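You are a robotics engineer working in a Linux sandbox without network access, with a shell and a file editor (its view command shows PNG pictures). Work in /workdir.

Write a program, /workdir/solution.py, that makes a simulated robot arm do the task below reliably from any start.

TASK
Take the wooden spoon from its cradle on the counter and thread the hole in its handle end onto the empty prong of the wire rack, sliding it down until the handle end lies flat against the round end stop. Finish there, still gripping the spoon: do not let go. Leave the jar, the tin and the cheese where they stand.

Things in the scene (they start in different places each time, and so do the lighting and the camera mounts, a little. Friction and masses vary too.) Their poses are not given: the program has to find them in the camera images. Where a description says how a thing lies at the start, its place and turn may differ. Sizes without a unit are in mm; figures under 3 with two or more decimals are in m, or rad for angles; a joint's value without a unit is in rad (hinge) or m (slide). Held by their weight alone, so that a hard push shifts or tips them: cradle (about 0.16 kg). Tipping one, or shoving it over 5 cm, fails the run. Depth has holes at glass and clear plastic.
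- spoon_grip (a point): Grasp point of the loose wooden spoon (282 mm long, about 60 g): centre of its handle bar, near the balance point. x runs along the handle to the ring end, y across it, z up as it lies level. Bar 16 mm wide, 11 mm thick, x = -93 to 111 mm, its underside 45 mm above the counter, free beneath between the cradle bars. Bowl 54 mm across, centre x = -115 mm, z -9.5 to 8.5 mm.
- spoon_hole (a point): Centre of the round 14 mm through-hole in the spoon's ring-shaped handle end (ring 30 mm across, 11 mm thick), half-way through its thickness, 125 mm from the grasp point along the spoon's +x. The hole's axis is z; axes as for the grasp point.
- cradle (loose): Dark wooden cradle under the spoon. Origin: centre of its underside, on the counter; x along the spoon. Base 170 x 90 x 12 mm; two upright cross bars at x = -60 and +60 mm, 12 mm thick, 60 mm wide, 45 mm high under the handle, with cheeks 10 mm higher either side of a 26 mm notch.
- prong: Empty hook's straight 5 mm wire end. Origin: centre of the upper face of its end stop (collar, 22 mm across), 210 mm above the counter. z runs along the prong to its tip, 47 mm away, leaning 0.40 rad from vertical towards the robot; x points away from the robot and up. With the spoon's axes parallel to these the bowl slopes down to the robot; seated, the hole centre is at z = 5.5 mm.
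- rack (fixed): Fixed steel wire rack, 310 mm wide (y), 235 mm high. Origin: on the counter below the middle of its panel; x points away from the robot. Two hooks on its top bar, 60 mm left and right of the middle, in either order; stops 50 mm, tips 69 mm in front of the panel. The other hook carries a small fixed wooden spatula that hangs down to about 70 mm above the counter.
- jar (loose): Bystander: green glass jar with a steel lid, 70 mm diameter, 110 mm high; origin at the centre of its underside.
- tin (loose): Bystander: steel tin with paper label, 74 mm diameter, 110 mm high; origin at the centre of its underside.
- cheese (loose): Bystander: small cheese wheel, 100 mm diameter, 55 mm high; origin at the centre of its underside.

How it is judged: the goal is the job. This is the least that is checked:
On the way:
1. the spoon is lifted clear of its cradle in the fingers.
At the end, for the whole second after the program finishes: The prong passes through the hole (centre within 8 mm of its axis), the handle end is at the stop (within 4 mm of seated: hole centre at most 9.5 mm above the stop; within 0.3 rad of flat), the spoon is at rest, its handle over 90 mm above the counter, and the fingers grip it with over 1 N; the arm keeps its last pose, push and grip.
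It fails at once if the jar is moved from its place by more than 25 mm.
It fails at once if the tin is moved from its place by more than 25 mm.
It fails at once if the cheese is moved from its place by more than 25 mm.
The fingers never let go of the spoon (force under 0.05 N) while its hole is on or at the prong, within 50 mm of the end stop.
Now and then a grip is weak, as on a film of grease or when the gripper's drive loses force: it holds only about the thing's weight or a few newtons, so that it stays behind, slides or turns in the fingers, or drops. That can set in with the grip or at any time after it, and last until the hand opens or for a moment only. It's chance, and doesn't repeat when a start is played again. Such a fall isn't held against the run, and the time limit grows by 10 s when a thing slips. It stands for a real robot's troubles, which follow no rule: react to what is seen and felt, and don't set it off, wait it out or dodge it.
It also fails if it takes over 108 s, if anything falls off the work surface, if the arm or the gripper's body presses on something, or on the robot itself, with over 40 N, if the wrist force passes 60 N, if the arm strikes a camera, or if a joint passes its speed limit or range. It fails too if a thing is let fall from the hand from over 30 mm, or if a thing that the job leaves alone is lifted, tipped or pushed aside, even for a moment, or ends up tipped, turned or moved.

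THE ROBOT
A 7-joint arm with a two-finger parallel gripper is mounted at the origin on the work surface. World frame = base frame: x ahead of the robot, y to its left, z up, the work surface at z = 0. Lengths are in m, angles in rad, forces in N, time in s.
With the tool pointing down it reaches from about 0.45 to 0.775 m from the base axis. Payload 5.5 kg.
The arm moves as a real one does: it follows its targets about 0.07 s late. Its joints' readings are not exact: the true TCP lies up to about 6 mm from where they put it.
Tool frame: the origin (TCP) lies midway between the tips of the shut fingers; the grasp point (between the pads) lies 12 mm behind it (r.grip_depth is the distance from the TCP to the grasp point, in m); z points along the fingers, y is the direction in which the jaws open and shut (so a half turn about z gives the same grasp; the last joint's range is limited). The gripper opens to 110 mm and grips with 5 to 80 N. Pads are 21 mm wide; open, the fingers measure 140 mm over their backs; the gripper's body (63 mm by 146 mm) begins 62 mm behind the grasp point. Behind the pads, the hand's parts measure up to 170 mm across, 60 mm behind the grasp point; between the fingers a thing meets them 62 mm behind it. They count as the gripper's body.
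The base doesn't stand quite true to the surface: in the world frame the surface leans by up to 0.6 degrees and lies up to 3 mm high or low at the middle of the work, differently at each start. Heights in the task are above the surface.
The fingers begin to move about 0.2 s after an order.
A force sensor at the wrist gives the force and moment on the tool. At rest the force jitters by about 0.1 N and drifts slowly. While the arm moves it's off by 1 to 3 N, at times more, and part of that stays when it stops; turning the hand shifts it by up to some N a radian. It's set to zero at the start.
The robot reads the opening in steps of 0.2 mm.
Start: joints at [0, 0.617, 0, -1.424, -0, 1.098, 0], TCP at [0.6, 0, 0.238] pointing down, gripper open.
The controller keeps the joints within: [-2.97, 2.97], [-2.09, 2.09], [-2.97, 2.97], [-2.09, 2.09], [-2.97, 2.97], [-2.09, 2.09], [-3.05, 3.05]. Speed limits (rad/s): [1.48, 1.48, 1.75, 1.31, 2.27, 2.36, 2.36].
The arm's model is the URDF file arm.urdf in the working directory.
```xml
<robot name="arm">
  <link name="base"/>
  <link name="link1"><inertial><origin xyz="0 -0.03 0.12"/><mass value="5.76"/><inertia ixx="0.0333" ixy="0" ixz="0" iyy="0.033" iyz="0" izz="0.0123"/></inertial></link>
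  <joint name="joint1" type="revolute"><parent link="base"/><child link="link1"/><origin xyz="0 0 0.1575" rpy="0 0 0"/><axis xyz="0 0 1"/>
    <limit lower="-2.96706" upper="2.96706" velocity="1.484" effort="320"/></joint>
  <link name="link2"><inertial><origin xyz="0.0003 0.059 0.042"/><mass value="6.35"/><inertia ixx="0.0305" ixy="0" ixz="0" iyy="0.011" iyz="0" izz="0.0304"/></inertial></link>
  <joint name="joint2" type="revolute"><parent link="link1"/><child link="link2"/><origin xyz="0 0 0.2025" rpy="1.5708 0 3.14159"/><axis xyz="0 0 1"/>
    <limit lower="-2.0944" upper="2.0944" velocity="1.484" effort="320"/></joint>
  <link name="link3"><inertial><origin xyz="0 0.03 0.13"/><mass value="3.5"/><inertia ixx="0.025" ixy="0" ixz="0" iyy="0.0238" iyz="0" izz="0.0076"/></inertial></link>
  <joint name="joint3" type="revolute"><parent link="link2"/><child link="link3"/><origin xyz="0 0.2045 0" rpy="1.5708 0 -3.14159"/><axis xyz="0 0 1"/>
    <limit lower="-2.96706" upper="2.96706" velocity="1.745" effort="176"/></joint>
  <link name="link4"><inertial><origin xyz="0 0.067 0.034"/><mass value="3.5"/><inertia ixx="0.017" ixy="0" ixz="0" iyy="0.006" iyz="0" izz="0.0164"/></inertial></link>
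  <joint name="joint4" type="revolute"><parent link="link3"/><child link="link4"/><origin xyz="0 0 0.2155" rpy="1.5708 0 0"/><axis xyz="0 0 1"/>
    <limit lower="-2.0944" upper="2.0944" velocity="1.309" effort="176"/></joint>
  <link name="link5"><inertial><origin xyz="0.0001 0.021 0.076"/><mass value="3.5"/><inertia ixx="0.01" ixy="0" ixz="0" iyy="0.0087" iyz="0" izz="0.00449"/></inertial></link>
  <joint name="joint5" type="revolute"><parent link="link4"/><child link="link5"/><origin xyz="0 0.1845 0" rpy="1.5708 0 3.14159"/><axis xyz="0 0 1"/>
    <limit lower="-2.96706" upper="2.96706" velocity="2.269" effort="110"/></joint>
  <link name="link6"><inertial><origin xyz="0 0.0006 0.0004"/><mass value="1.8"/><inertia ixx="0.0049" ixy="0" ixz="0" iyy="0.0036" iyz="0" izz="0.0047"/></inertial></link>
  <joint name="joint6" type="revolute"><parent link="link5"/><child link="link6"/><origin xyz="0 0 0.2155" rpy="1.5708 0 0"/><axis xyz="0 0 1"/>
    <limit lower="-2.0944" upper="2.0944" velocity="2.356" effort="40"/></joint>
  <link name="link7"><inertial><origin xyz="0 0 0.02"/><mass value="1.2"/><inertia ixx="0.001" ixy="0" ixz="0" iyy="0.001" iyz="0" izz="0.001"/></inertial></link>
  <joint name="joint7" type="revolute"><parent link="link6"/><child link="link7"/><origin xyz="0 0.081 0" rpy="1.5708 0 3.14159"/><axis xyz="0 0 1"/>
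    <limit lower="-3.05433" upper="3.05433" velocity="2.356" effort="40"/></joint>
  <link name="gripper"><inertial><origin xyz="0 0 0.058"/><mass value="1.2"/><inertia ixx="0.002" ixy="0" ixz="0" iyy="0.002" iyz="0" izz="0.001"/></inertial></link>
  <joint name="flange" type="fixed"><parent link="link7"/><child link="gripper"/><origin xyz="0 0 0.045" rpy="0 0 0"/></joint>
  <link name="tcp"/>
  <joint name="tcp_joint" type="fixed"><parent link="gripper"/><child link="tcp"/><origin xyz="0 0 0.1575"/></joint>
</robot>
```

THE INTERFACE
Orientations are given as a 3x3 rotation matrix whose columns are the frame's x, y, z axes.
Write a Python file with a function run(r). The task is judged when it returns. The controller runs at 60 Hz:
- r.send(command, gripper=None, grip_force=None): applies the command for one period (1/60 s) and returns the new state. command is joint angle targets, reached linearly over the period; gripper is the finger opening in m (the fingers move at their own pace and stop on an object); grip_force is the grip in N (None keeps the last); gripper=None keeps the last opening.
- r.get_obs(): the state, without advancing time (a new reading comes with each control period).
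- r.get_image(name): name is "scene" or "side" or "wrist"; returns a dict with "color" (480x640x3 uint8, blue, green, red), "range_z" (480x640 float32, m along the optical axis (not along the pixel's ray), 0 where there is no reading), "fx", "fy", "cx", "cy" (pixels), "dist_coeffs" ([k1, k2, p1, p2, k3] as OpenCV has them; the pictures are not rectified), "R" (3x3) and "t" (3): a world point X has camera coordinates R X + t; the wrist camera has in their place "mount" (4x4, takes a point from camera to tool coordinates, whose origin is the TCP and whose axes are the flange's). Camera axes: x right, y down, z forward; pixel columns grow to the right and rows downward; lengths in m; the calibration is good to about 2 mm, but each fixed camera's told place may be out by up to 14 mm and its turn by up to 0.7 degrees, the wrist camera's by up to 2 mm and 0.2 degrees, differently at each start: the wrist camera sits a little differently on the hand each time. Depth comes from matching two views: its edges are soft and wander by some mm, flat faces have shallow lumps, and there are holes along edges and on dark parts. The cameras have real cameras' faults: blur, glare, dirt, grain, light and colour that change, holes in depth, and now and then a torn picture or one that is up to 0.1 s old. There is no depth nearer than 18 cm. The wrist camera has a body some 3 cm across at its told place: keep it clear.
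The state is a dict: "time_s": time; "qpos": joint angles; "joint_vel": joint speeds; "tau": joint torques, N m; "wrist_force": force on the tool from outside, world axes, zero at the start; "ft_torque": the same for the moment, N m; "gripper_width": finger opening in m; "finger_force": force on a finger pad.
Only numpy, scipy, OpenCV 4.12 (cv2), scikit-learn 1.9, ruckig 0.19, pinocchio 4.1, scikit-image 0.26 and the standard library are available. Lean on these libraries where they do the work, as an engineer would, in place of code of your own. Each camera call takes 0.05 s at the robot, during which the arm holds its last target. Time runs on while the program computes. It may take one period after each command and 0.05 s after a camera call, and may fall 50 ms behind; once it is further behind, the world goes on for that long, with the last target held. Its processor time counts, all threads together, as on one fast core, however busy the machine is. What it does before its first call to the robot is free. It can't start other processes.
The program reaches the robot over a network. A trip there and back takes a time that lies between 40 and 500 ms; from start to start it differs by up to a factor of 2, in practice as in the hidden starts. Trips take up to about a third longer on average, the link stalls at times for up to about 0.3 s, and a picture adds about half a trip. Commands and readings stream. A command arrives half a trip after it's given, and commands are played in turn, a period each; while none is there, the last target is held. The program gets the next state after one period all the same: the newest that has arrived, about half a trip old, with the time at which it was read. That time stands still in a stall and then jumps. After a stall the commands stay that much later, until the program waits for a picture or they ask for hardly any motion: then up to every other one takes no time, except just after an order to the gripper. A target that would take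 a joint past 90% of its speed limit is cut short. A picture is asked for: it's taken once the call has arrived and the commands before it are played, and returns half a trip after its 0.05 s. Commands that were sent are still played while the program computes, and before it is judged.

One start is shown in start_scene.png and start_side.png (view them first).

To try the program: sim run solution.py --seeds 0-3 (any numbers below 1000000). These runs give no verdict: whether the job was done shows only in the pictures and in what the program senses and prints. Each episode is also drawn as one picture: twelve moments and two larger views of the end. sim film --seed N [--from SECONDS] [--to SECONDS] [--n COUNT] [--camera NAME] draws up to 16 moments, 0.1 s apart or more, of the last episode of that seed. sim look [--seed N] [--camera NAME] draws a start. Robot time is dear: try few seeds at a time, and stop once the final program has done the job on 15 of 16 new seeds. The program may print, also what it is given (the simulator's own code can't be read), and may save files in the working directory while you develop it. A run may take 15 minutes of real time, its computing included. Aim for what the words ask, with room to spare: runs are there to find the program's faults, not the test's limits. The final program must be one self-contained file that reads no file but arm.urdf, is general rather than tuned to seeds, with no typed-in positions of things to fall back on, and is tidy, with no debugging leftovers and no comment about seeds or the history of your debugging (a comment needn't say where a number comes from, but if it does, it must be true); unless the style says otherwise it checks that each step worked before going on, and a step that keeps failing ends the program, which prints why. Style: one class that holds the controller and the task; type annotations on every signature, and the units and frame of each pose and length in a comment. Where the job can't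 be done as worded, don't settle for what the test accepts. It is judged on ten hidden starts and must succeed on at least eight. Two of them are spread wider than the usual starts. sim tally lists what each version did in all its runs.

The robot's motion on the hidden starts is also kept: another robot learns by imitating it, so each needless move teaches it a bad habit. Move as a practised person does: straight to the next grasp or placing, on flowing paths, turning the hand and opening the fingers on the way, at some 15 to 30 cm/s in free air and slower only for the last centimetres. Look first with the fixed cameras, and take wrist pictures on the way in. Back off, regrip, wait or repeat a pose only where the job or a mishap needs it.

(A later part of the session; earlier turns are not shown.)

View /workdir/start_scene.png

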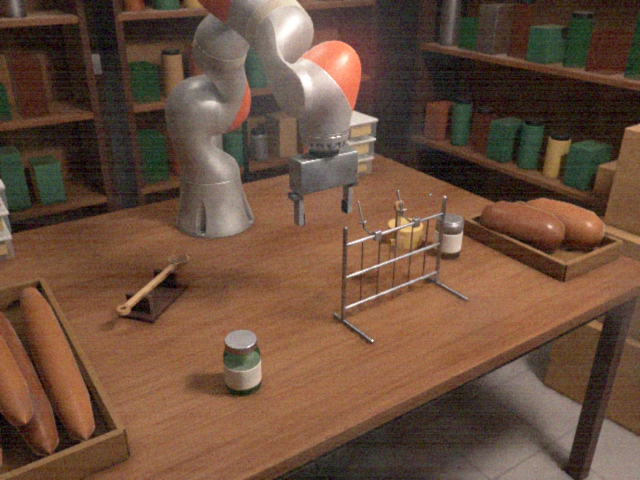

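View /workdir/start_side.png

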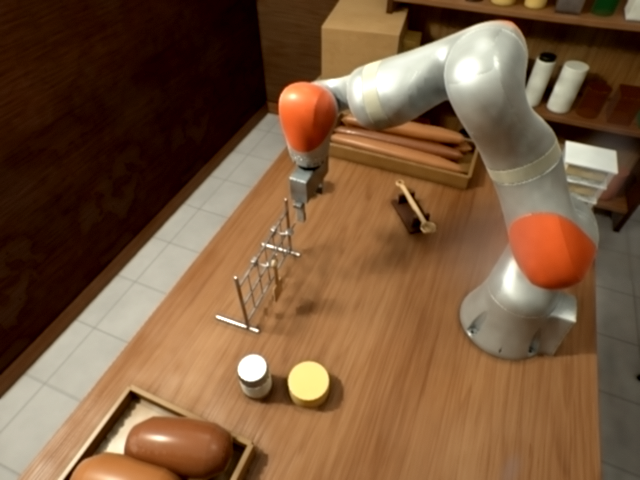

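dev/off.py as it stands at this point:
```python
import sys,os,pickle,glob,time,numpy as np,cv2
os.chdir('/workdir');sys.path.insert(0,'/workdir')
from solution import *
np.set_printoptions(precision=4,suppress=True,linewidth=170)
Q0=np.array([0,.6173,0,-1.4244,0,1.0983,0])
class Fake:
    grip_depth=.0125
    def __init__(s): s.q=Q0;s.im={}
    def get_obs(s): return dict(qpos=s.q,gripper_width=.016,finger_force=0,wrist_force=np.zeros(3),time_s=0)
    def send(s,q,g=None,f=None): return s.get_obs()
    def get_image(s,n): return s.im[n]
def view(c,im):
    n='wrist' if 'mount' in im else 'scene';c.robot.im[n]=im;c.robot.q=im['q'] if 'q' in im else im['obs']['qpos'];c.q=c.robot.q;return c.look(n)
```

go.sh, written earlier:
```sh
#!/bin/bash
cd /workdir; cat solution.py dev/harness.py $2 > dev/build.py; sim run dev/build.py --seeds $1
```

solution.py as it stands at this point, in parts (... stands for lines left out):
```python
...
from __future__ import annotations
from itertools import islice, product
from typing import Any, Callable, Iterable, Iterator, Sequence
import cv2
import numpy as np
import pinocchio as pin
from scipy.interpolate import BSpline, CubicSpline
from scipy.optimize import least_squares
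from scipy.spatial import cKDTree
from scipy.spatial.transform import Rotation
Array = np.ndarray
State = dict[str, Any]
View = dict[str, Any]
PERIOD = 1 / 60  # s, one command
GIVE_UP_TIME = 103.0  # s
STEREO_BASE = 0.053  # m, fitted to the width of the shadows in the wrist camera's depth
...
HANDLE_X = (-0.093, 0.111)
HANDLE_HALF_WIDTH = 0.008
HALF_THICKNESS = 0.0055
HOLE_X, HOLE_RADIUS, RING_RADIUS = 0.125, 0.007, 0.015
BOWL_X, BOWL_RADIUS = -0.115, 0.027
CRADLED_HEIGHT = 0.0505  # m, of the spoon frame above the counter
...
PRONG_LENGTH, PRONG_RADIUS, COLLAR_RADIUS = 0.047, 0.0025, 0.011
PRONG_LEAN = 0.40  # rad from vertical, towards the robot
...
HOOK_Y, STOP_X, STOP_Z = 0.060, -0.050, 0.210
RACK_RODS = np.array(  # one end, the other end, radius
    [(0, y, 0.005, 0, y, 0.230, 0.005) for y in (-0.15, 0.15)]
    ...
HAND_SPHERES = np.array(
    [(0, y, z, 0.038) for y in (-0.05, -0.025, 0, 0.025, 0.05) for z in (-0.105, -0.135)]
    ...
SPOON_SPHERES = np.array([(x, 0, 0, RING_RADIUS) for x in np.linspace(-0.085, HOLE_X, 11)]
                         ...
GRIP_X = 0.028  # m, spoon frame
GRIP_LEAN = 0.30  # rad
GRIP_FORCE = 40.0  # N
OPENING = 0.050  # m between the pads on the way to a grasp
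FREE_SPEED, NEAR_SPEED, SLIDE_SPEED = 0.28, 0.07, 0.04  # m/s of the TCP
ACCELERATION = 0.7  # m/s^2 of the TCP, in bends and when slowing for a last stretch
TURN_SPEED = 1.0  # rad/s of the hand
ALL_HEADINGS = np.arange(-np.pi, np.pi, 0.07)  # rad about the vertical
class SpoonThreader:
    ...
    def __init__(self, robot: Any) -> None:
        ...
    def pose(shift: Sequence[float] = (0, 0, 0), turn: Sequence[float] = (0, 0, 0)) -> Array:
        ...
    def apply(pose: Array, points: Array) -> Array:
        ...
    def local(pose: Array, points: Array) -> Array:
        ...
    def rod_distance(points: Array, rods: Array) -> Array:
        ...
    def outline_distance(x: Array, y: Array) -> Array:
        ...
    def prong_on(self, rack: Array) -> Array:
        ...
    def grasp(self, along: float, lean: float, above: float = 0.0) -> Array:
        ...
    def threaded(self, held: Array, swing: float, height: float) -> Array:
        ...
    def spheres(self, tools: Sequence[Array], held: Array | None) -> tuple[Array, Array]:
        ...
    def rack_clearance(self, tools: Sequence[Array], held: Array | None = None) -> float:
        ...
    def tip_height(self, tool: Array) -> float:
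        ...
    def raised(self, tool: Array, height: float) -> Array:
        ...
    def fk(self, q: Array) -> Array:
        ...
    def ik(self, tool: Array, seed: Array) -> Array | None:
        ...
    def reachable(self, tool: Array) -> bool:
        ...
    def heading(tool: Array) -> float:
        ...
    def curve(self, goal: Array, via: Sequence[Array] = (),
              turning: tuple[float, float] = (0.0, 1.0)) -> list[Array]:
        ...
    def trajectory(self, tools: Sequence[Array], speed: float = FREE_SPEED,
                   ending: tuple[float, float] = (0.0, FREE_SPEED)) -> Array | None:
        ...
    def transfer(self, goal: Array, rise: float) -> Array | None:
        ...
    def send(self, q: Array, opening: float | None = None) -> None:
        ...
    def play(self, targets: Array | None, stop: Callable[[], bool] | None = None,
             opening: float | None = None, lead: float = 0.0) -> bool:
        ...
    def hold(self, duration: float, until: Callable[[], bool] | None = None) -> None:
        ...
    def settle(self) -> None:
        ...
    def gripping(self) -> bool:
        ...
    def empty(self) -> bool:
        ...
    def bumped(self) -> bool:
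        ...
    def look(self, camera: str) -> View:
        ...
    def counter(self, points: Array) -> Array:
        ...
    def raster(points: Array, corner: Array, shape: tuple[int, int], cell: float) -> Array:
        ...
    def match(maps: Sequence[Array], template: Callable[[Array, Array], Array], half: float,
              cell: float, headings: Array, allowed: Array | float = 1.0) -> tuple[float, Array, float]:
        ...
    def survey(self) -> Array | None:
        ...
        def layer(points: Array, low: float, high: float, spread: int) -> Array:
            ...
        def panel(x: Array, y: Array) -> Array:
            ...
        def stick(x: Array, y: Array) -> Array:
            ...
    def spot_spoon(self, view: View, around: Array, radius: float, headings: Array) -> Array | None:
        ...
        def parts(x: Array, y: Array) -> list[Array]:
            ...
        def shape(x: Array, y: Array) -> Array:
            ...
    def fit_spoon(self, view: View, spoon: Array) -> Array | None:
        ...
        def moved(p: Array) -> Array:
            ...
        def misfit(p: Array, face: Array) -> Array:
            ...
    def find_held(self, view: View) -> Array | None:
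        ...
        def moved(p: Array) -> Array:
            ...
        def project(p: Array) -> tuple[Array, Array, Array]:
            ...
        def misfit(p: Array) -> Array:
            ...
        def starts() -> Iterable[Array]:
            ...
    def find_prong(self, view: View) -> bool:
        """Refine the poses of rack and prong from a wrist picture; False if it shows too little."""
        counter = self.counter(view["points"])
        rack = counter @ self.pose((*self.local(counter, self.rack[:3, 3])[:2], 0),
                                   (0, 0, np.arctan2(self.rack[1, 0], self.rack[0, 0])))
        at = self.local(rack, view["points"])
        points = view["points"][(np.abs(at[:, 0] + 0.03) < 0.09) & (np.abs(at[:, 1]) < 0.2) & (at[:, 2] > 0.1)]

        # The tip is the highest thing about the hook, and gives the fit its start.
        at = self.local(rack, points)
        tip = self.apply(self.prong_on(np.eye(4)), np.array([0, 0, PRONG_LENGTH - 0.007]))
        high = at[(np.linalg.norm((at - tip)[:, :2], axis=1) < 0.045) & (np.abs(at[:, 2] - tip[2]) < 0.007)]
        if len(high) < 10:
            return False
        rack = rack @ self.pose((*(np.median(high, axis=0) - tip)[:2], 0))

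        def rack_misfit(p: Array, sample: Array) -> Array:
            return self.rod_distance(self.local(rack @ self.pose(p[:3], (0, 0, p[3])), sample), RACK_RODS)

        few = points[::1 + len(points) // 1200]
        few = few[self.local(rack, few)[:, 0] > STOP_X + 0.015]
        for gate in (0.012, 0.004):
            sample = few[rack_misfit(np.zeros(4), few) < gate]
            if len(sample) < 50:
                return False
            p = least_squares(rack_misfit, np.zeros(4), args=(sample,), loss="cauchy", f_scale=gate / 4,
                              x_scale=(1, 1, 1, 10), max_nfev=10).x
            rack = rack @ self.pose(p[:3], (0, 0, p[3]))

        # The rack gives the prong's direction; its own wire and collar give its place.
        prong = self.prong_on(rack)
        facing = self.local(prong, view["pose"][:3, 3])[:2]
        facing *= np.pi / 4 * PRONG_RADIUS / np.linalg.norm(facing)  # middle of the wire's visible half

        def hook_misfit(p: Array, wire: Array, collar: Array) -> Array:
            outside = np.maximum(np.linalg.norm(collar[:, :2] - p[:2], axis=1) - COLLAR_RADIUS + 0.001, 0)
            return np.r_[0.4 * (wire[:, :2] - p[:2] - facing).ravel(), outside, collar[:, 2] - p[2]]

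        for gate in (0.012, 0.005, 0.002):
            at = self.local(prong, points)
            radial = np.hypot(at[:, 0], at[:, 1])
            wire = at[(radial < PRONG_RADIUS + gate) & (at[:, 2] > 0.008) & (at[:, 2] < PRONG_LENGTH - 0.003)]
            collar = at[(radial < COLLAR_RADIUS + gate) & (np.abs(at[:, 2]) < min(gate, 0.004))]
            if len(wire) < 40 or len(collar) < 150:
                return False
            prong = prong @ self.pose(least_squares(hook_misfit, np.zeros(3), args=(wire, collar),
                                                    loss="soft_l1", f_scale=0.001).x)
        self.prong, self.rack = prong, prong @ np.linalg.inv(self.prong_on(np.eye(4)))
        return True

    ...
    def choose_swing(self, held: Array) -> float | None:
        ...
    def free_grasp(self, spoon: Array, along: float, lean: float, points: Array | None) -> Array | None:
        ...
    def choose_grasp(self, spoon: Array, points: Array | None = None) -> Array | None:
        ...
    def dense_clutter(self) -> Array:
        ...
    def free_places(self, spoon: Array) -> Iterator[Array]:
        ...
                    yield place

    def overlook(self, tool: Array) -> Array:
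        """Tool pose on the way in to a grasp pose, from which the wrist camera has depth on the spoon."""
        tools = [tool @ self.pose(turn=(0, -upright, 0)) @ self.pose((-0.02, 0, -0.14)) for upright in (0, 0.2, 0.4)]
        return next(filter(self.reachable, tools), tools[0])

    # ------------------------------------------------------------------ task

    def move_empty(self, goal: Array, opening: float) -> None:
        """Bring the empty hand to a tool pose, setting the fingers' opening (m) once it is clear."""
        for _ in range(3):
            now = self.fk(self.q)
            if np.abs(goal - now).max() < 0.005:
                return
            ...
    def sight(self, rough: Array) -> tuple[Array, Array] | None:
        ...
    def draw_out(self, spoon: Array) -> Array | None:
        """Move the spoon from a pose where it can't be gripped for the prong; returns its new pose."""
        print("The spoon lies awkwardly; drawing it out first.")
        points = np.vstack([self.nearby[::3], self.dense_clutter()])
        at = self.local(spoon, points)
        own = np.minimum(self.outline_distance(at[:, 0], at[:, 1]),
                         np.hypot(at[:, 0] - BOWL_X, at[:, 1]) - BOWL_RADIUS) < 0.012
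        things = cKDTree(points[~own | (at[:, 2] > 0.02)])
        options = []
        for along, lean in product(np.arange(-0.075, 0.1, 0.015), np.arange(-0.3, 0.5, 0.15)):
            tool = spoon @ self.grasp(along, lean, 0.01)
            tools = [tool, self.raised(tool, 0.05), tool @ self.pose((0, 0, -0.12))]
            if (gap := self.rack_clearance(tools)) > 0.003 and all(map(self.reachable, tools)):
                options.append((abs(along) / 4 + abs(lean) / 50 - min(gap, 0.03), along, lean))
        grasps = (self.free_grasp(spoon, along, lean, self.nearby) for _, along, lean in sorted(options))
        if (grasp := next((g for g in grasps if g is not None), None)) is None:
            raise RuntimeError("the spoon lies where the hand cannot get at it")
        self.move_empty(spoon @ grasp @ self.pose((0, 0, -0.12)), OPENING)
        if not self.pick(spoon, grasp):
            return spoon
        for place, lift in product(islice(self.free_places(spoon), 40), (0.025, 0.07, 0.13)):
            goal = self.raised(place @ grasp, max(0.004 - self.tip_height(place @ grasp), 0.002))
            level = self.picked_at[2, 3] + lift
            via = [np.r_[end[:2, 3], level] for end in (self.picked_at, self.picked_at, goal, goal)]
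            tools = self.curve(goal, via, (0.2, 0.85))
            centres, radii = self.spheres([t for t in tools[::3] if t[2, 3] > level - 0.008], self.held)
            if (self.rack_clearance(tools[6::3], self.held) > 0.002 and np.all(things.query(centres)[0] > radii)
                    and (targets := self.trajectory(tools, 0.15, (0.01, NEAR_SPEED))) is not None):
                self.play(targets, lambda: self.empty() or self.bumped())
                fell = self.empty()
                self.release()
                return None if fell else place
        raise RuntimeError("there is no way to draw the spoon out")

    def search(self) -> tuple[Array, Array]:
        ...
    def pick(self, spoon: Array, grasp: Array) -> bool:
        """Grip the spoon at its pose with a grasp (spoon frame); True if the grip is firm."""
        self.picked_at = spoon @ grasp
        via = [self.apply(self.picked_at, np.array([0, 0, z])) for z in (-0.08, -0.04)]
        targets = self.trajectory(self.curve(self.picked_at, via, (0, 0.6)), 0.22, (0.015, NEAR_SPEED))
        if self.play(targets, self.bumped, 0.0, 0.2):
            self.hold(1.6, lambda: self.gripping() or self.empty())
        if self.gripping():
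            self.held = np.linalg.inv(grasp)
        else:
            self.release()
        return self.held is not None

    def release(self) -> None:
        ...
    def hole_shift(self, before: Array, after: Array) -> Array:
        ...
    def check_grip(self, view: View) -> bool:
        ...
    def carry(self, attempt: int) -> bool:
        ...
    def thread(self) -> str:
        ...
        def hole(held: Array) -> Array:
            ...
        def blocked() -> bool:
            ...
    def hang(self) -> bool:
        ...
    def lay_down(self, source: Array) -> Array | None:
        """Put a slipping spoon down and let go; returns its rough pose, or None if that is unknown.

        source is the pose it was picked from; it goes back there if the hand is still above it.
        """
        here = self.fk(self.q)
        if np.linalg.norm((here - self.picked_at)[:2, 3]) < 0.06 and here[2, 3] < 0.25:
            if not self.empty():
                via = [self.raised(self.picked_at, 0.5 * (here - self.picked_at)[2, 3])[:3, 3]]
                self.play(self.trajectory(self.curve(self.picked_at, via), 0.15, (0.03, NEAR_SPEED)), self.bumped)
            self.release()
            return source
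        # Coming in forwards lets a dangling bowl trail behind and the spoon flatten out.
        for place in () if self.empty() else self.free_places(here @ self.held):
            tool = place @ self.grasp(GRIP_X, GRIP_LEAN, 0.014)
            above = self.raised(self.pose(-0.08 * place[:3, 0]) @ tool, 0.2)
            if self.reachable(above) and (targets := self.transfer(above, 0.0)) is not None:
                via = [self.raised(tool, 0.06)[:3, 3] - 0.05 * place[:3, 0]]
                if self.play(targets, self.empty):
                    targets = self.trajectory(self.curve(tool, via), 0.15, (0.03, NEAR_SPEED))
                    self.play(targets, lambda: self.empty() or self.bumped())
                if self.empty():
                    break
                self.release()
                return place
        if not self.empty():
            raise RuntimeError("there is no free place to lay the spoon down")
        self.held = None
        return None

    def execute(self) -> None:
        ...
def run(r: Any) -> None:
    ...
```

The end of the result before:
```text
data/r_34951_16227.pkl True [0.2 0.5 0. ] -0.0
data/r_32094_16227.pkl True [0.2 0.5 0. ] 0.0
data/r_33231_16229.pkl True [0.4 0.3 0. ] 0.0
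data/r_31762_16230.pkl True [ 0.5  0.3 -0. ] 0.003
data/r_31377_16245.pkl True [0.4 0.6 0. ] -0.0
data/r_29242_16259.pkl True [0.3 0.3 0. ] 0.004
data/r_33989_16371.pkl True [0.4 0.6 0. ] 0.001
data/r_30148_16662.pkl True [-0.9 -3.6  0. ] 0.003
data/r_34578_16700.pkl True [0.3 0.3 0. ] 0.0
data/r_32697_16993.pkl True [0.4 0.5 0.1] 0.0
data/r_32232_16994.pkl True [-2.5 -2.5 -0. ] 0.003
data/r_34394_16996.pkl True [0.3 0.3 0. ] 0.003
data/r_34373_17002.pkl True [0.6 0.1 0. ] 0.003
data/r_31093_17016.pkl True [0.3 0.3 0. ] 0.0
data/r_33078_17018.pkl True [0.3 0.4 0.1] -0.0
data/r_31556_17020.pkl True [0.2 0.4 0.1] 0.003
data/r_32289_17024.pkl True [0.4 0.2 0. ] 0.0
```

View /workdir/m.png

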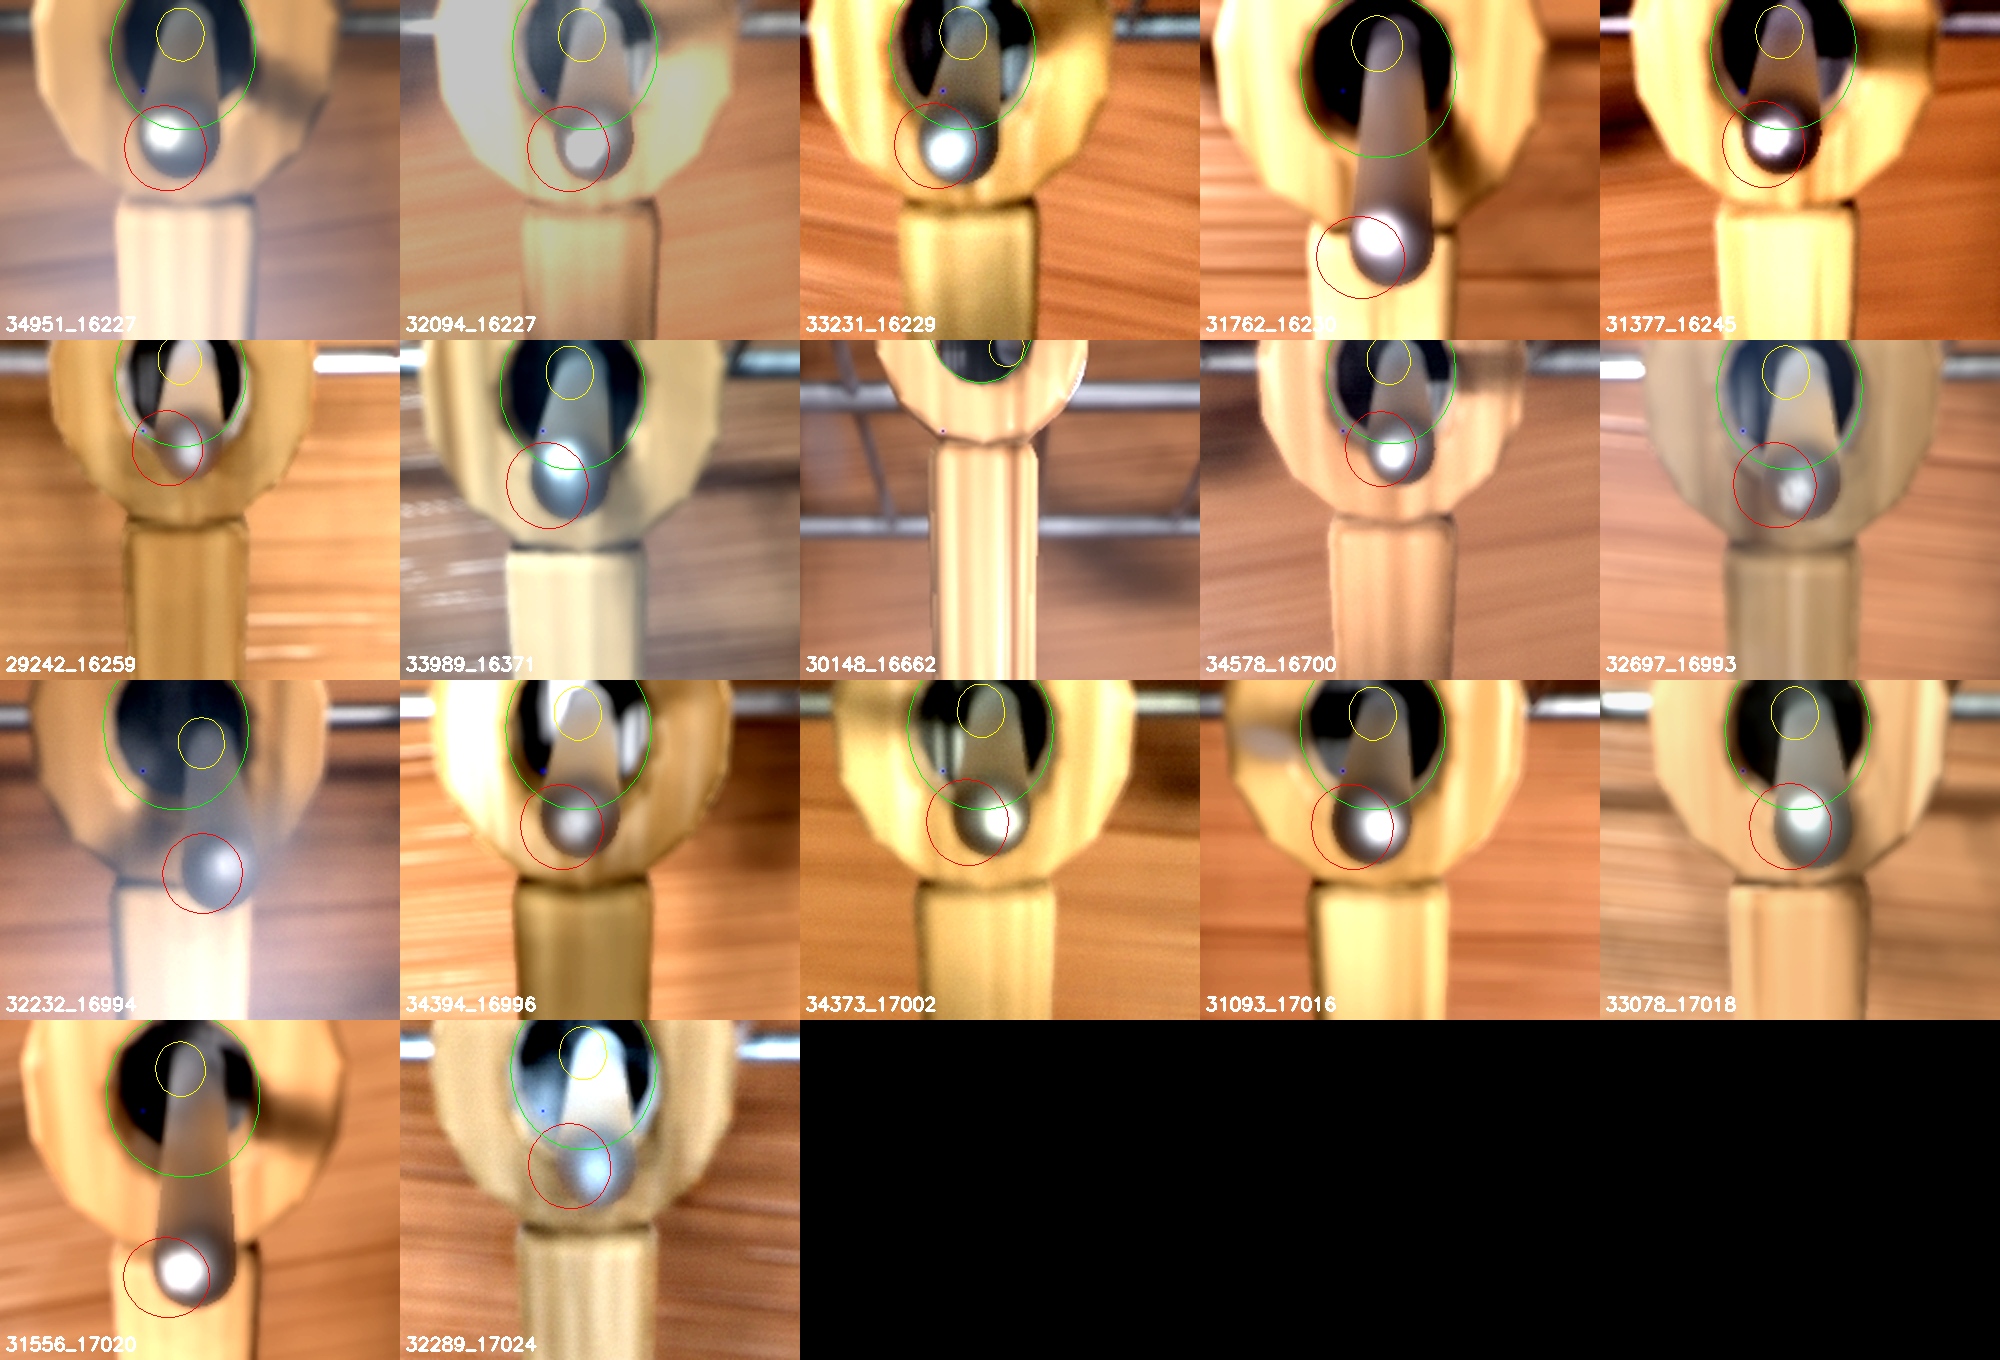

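```bash
cd /workdir; python - <<'E'
s=open('solution.py').read()
a="facing *= np.pi / 4 * PRONG_RADIUS / np.linalg.norm(facing)  # middle of the wire's visible half"
assert a in s
s=s.replace(a,"facing *= PRONG_RADIUS / np.linalg.norm(facing)  # m, prong frame: the wire's side that is seen")
open('solution.py','w').write(s)
E
cat > dev/t14.py <<'E'
from off import *
rng=np.random.default_rng(0)
for f in sorted(glob.glob('data/r_*'),key=os.path.getmtime)[-12:]:
    d=pickle.load(open(f,'rb'));c=SpoonThreader(Fake());w=[x for x in d['pics'] if x['held'] is not None][0];c.hook_y=w['hook_y'];v=view(c,w);c.rack=w['rack'];c.find_prong(v);R,P=c.rack,c.prong;e=[]
    for k in range(20):
        c.rack=R@c.pose((*rng.uniform(-.028,.028,2),0),(0,0,rng.uniform(-.12,.12)));e.append(np.linalg.norm(c.local(P,c.apply(c.prong,np.array([0,0,.047])))-(0,0,.047))*1e3 if c.find_prong(v) else np.nan)
    print(f,np.nanmax(e).round(2),np.isnan(e).sum())
E
(cd dev; python t14.py)
cat > dev/inj_e.py <<'E'

_st=dict(n=0)
def INJECT(s,q,g,f):
    if s.c.held is not None or _st['n']>0: _st['n']+=1
    if _st['n']==45: print('INJECT loosen'); return q,0.01598,5.
    if _st['n']==45+27: return q,0.0,40.
    return q,g,f
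E
dev/go.sh 11 dev/inj_e.py
```

```text
seed 11: ran (24.35 s, 0.84 s of it while the program computed)
  peaks (forces smoothed over 0.04 s; joint_speed as a share of its limit): {'wrist_N': 3.71, 'joint_speed': 0.61}
  printed:
      0.93 survey (array([ 0.357, -0.333,  0.05 , -0.87 , -0.   ]), array([ 0.657, -0.009,  0.   ,  0.   ,  0.   ]), 0.06)
      4.35 fit_spoon [ 0.353 -0.323  0.049 -0.862  0.009]
      6.31 pick (True, array([0.028, 0.   , 0.   ]), 0.3)
    INJECT loosen
    The spoon fell.
      8.15 lay_down None
     12.97 fit_spoon [ 0.539 -0.294  0.008 -0.573 -0.007]
     12.97 search [ 0.539 -0.294  0.008 -0.573 -0.007]
     14.91 pick (True, array([0.028 , 0.    , 0.0105]), 0.3)
     18.30 find_held (array([ 0.1, -0.9,  0.5]), 0.02)
     18.30 find_prong (True, array([0.6389, 0.0521, 0.2095]), 0.0)
     22.89 find_held (array([ 0. , -0. ,  1.8]), 0.034)
     22.89 thread ('seated', array([-2.6, -0.1,  2.7]), np.float64(0.003))
    DONE
    saved r_33149_17208
seed 11 drawn, picture: /workdir/pics/film_30_11.png
1 run
Traceback (most recent call last):
  File "/workdir/dev/t14.py", line 4, in <module>
    d=pickle.load(open(f,'rb'));c=SpoonThreader(Fake());w=[x for x in d['pics'] if x['held'] is not None][0];c.hook_y=w['hook_y'];v=view(c,w);c.rack=w['rack'];c.find_prong(v);R,P=c.rack,c.prong;e=[]
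                                                          ~~~~~~~~~~~~~~~~~~~~~~~~~~~~~~~~~~~~~~~~~~~~~~~^^^
IndexError: list index out of range
```

```bash
cd /workdir; sed -i "s/w=\[x for x in d\['pics'\] if x\['held'\] is not None\]\[0\];/w=([x for x in d['pics'] if x['held'] is not None]+[0])[0]\n    if not w: continue\n    /" dev/t14.py; (cd dev; python t14.py); sed -i 's/45+27/45+21/' dev/inj_e.py; dev/go.sh 11 dev/inj_e.py
```

```text
data/r_30148_16662.pkl 0.04 0
data/r_34578_16700.pkl 0.09 2
data/r_34029_16871.pkl 0.01 0
data/r_32697_16993.pkl 0.14 1
data/r_32232_16994.pkl 0.02 2
data/r_34394_16996.pkl 0.01 0
data/r_34373_17002.pkl 0.05 2
data/r_31093_17016.pkl 0.04 0
data/r_33078_17018.pkl 0.01 3
data/r_31556_17020.pkl 0.16 0
data/r_32289_17024.pkl 0.02 0
data/r_33149_17208.pkl 0.04 0
seed 11: stopped at 15.45 s: the force at the wrist passed 60 N (15.45 s, 0.74 s of it while the program computed)
  peaks (forces smoothed over 0.04 s; joint_speed as a share of its limit): {'wrist_N': 65.17, 'joint_speed': 0.42}
  printed:
      0.93 survey (array([ 0.357, -0.333,  0.05 , -0.87 , -0.   ]), array([ 0.657, -0.009,  0.   ,  0.   ,  0.   ]), 0.06)
      4.32 fit_spoon [ 0.353 -0.323  0.049 -0.863  0.008]
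      6.29 pick (True, array([0.028, 0.   , 0.   ]), 0.3)
    INJECT loosen
     10.78 find_held None
     11.61 find_held None
    The spoon needs a new grip.
seed 11 drawn, picture: /workdir/pics/film_31_11.png
1 run
```

```bash
cd /workdir; f=$(sim film --seed 11 --from 11 --to 15.45 --n 16 --camera side | awk '{print $2}'); cp $f m.png; ls -t data | head -2
```

View /workdir/m.png

View /workdir/pics/film_31_11.png

```text
r_33149_17208.pkl
r_32289_17024.pkl
```

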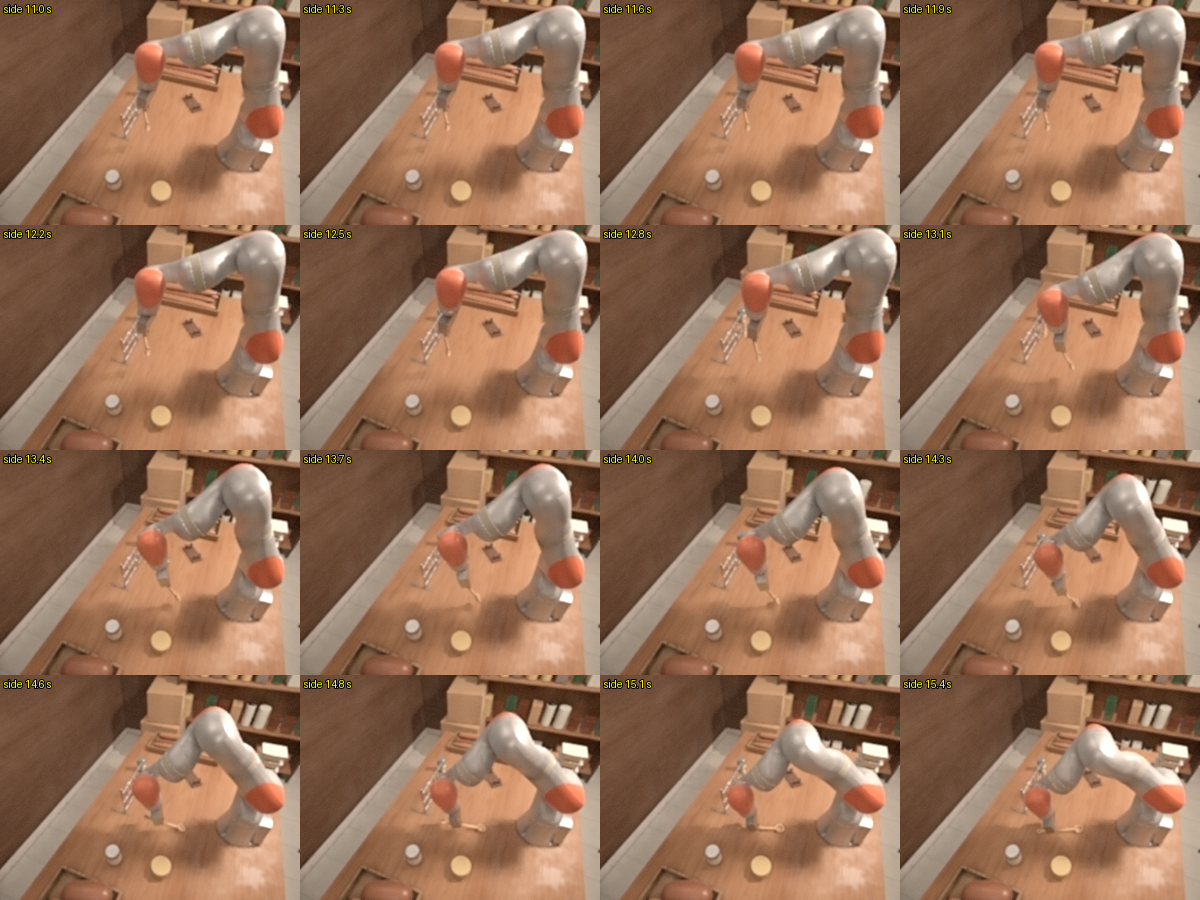

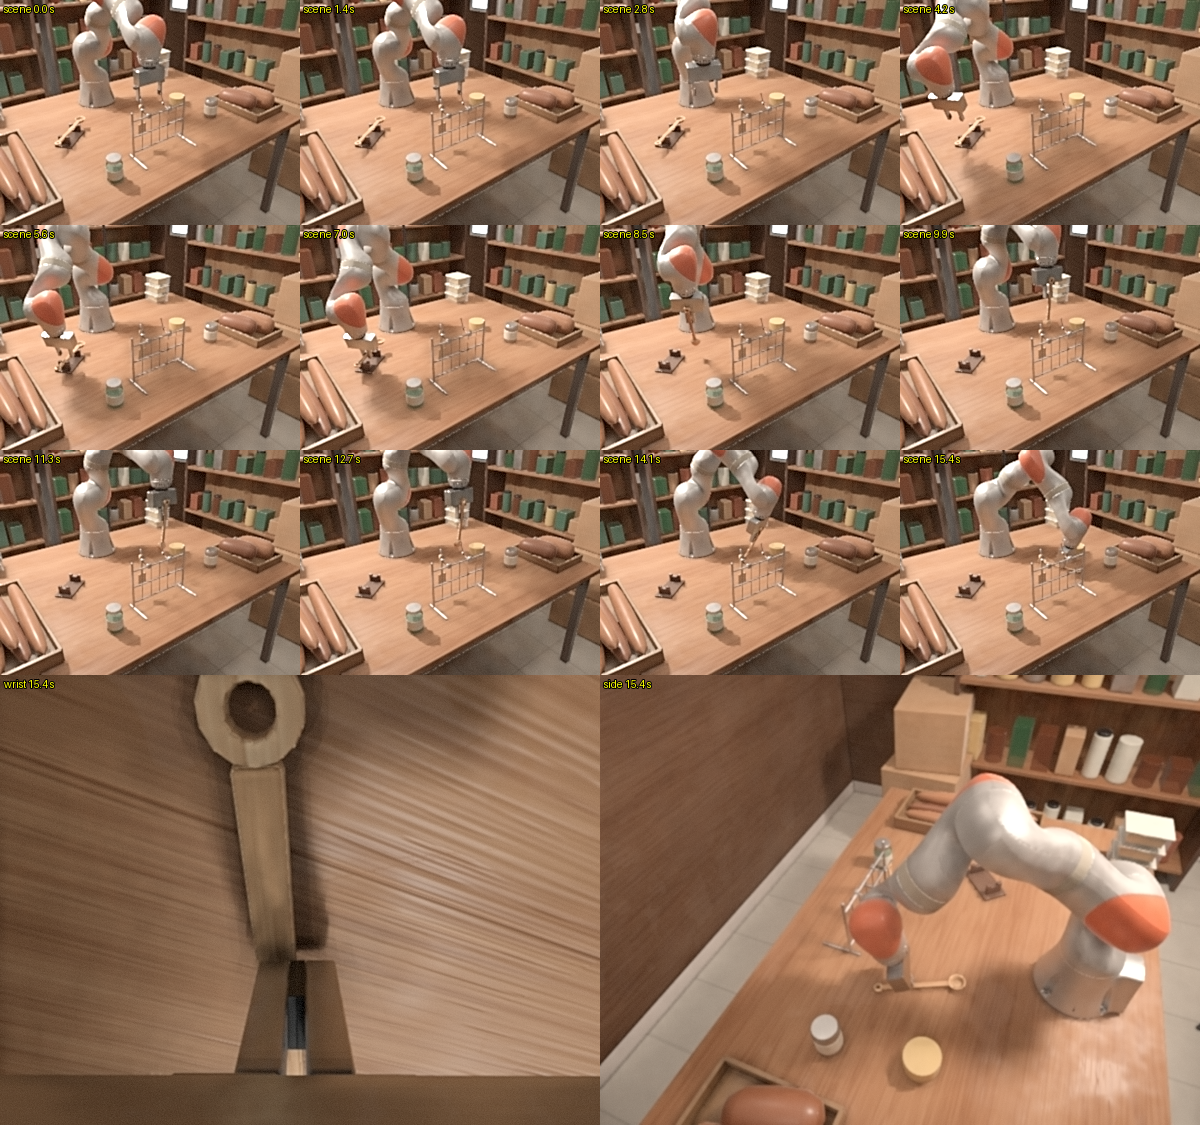

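```bash
cd /workdir; python - <<'E'
s=open('solution.py').read()
def rep(a,b):
    global s
    assert s.count(a)==1,a
    s=s.replace(a,b)
def sub(a,b,new):
    global s
    i=s.index(a);j=s.index(b,i);s=s[:i]+new+s[j:]
sub('''        rack = rack @ self.pose((*(np.median(high''','''        def rack_misfit''','''        tip_seen = self.apply(rack, np.median(high, axis=0))  # m, world

        def anchored(rack: Array) -> Array:
            return rack @ self.pose((*(self.local(rack, tip_seen) - tip)[:2], 0))

''')
rep('''        few = points[::1 + len(points) // 1200]
''','''        rack, few = anchored(rack), points[::1 + len(points) // 1200]
''')
rep('''            rack = rack @ self.pose(p[:3], (0, 0, p[3]))

        # The rack gives''','''            rack = anchored(rack @ self.pose(p[:3], (0, 0, p[3])))

        # The rack gives''')
rep('''    # ------------------------------------------------------------------ task
''','''    def put_down_pose(self, spoon: Array, grasp: Array) -> Array:
        """Tool pose at which to let go over a pose of the spoon, held with a grasp (spoon frame).

        The fingertips stay just above the lying handle, in case it slips out and they shut.
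        """
        tool = spoon @ grasp
        top = self.local(self.table, (tool @ np.linalg.inv(grasp))[:3, 3])[2] + HALF_THICKNESS
        return self.raised(tool, top + 0.0035 - self.tip_height(tool))

    # ------------------------------------------------------------------ task
'''.replace("(tool @ np.linalg.inv(grasp))[:3, 3]","spoon[:3, 3]"))
rep("goal = self.raised(place @ grasp, max(0.004 - self.tip_height(place @ grasp), 0.002))","goal = self.put_down_pose(place, grasp)")
sub('''            if not self.empty():
                via = [self.raised(self.picked_at''','''            self.release()
            return source''','''            tool = self.put_down_pose(source, np.linalg.inv(source) @ self.picked_at)
            if not self.empty() and (drop := here[2, 3] - tool[2, 3]) > 0:
                tools = self.curve(tool, [self.raised(tool, drop / 2)[:3, 3]])
                self.play(self.trajectory(tools, 0.15, (0.02, NEAR_SPEED)), lambda: self.empty() or self.bumped())
''')
rep("tool = place @ self.grasp(GRIP_X, GRIP_LEAN, 0.014)","tool = self.put_down_pose(place, self.grasp(GRIP_X, GRIP_LEAN))")
rep('''                if self.play(targets, self.empty):
                    targets = self.trajectory(self.curve(tool, via), 0.15, (0.03, NEAR_SPEED))
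                    self.play(targets, lambda: self.empty() or self.bumped())
                if self.empty():
                    break
                self.release()
''','''                if not self.play(targets, self.empty):
                    break
                self.play(self.trajectory(self.curve(tool, via), 0.15, (0.03, NEAR_SPEED)), self.bumped)
                self.release()
''')
open('solution.py','w').write(s)
E
(cd dev; python t14.py);  dev/go.sh 11 dev/inj_e.py
```

```text
data/r_30148_16662.pkl 0.04 0
data/r_34578_16700.pkl 0.01 2
data/r_34029_16871.pkl 0.01 0
data/r_32697_16993.pkl 0.03 1
data/r_32232_16994.pkl 0.01 2
data/r_34394_16996.pkl 0.0 0
data/r_34373_17002.pkl 0.05 2
data/r_31093_17016.pkl 0.01 0
data/r_33078_17018.pkl 0.49 0
data/r_31556_17020.pkl 0.03 0
data/r_32289_17024.pkl 0.02 0
data/r_33149_17208.pkl 0.01 0
seed 11: ran (24.62 s, 1.12 s of it while the program computed)
  peaks (forces smoothed over 0.04 s; joint_speed as a share of its limit): {'wrist_N': 3.47, 'joint_speed': 0.61}
  printed:
      0.93 survey (array([ 0.357, -0.333,  0.05 , -0.87 , -0.   ]), array([ 0.657, -0.009,  0.   ,  0.   ,  0.   ]), 0.06)
      4.40 fit_spoon [ 0.353 -0.323  0.049 -0.861  0.009]
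      6.39 pick (True, array([0.028, 0.   , 0.   ]), 0.3)
    INJECT loosen
    The spoon fell.
      8.22 lay_down None
     13.18 fit_spoon [ 0.537 -0.294  0.008 -0.587 -0.008]
     13.18 search [ 0.537 -0.294  0.008 -0.587 -0.008]
     15.16 pick (True, array([0.028 , 0.    , 0.0105]), 0.3)
     18.54 find_held (array([ 0.2, -1. ,  0.5]), 0.02)
     18.54 find_prong (True, array([0.6389, 0.0522, 0.2095]), 0.0)
     23.11 find_held (array([ 0.2, -0. ,  1.8]), 0.035)
     23.11 thread ('seated', array([-2.5,  0.2,  2.4]), np.float64(0.003))
    DONE
    saved r_33149_17380
seed 11 drawn, picture: /workdir/pics/film_32_11.png
1 run
```

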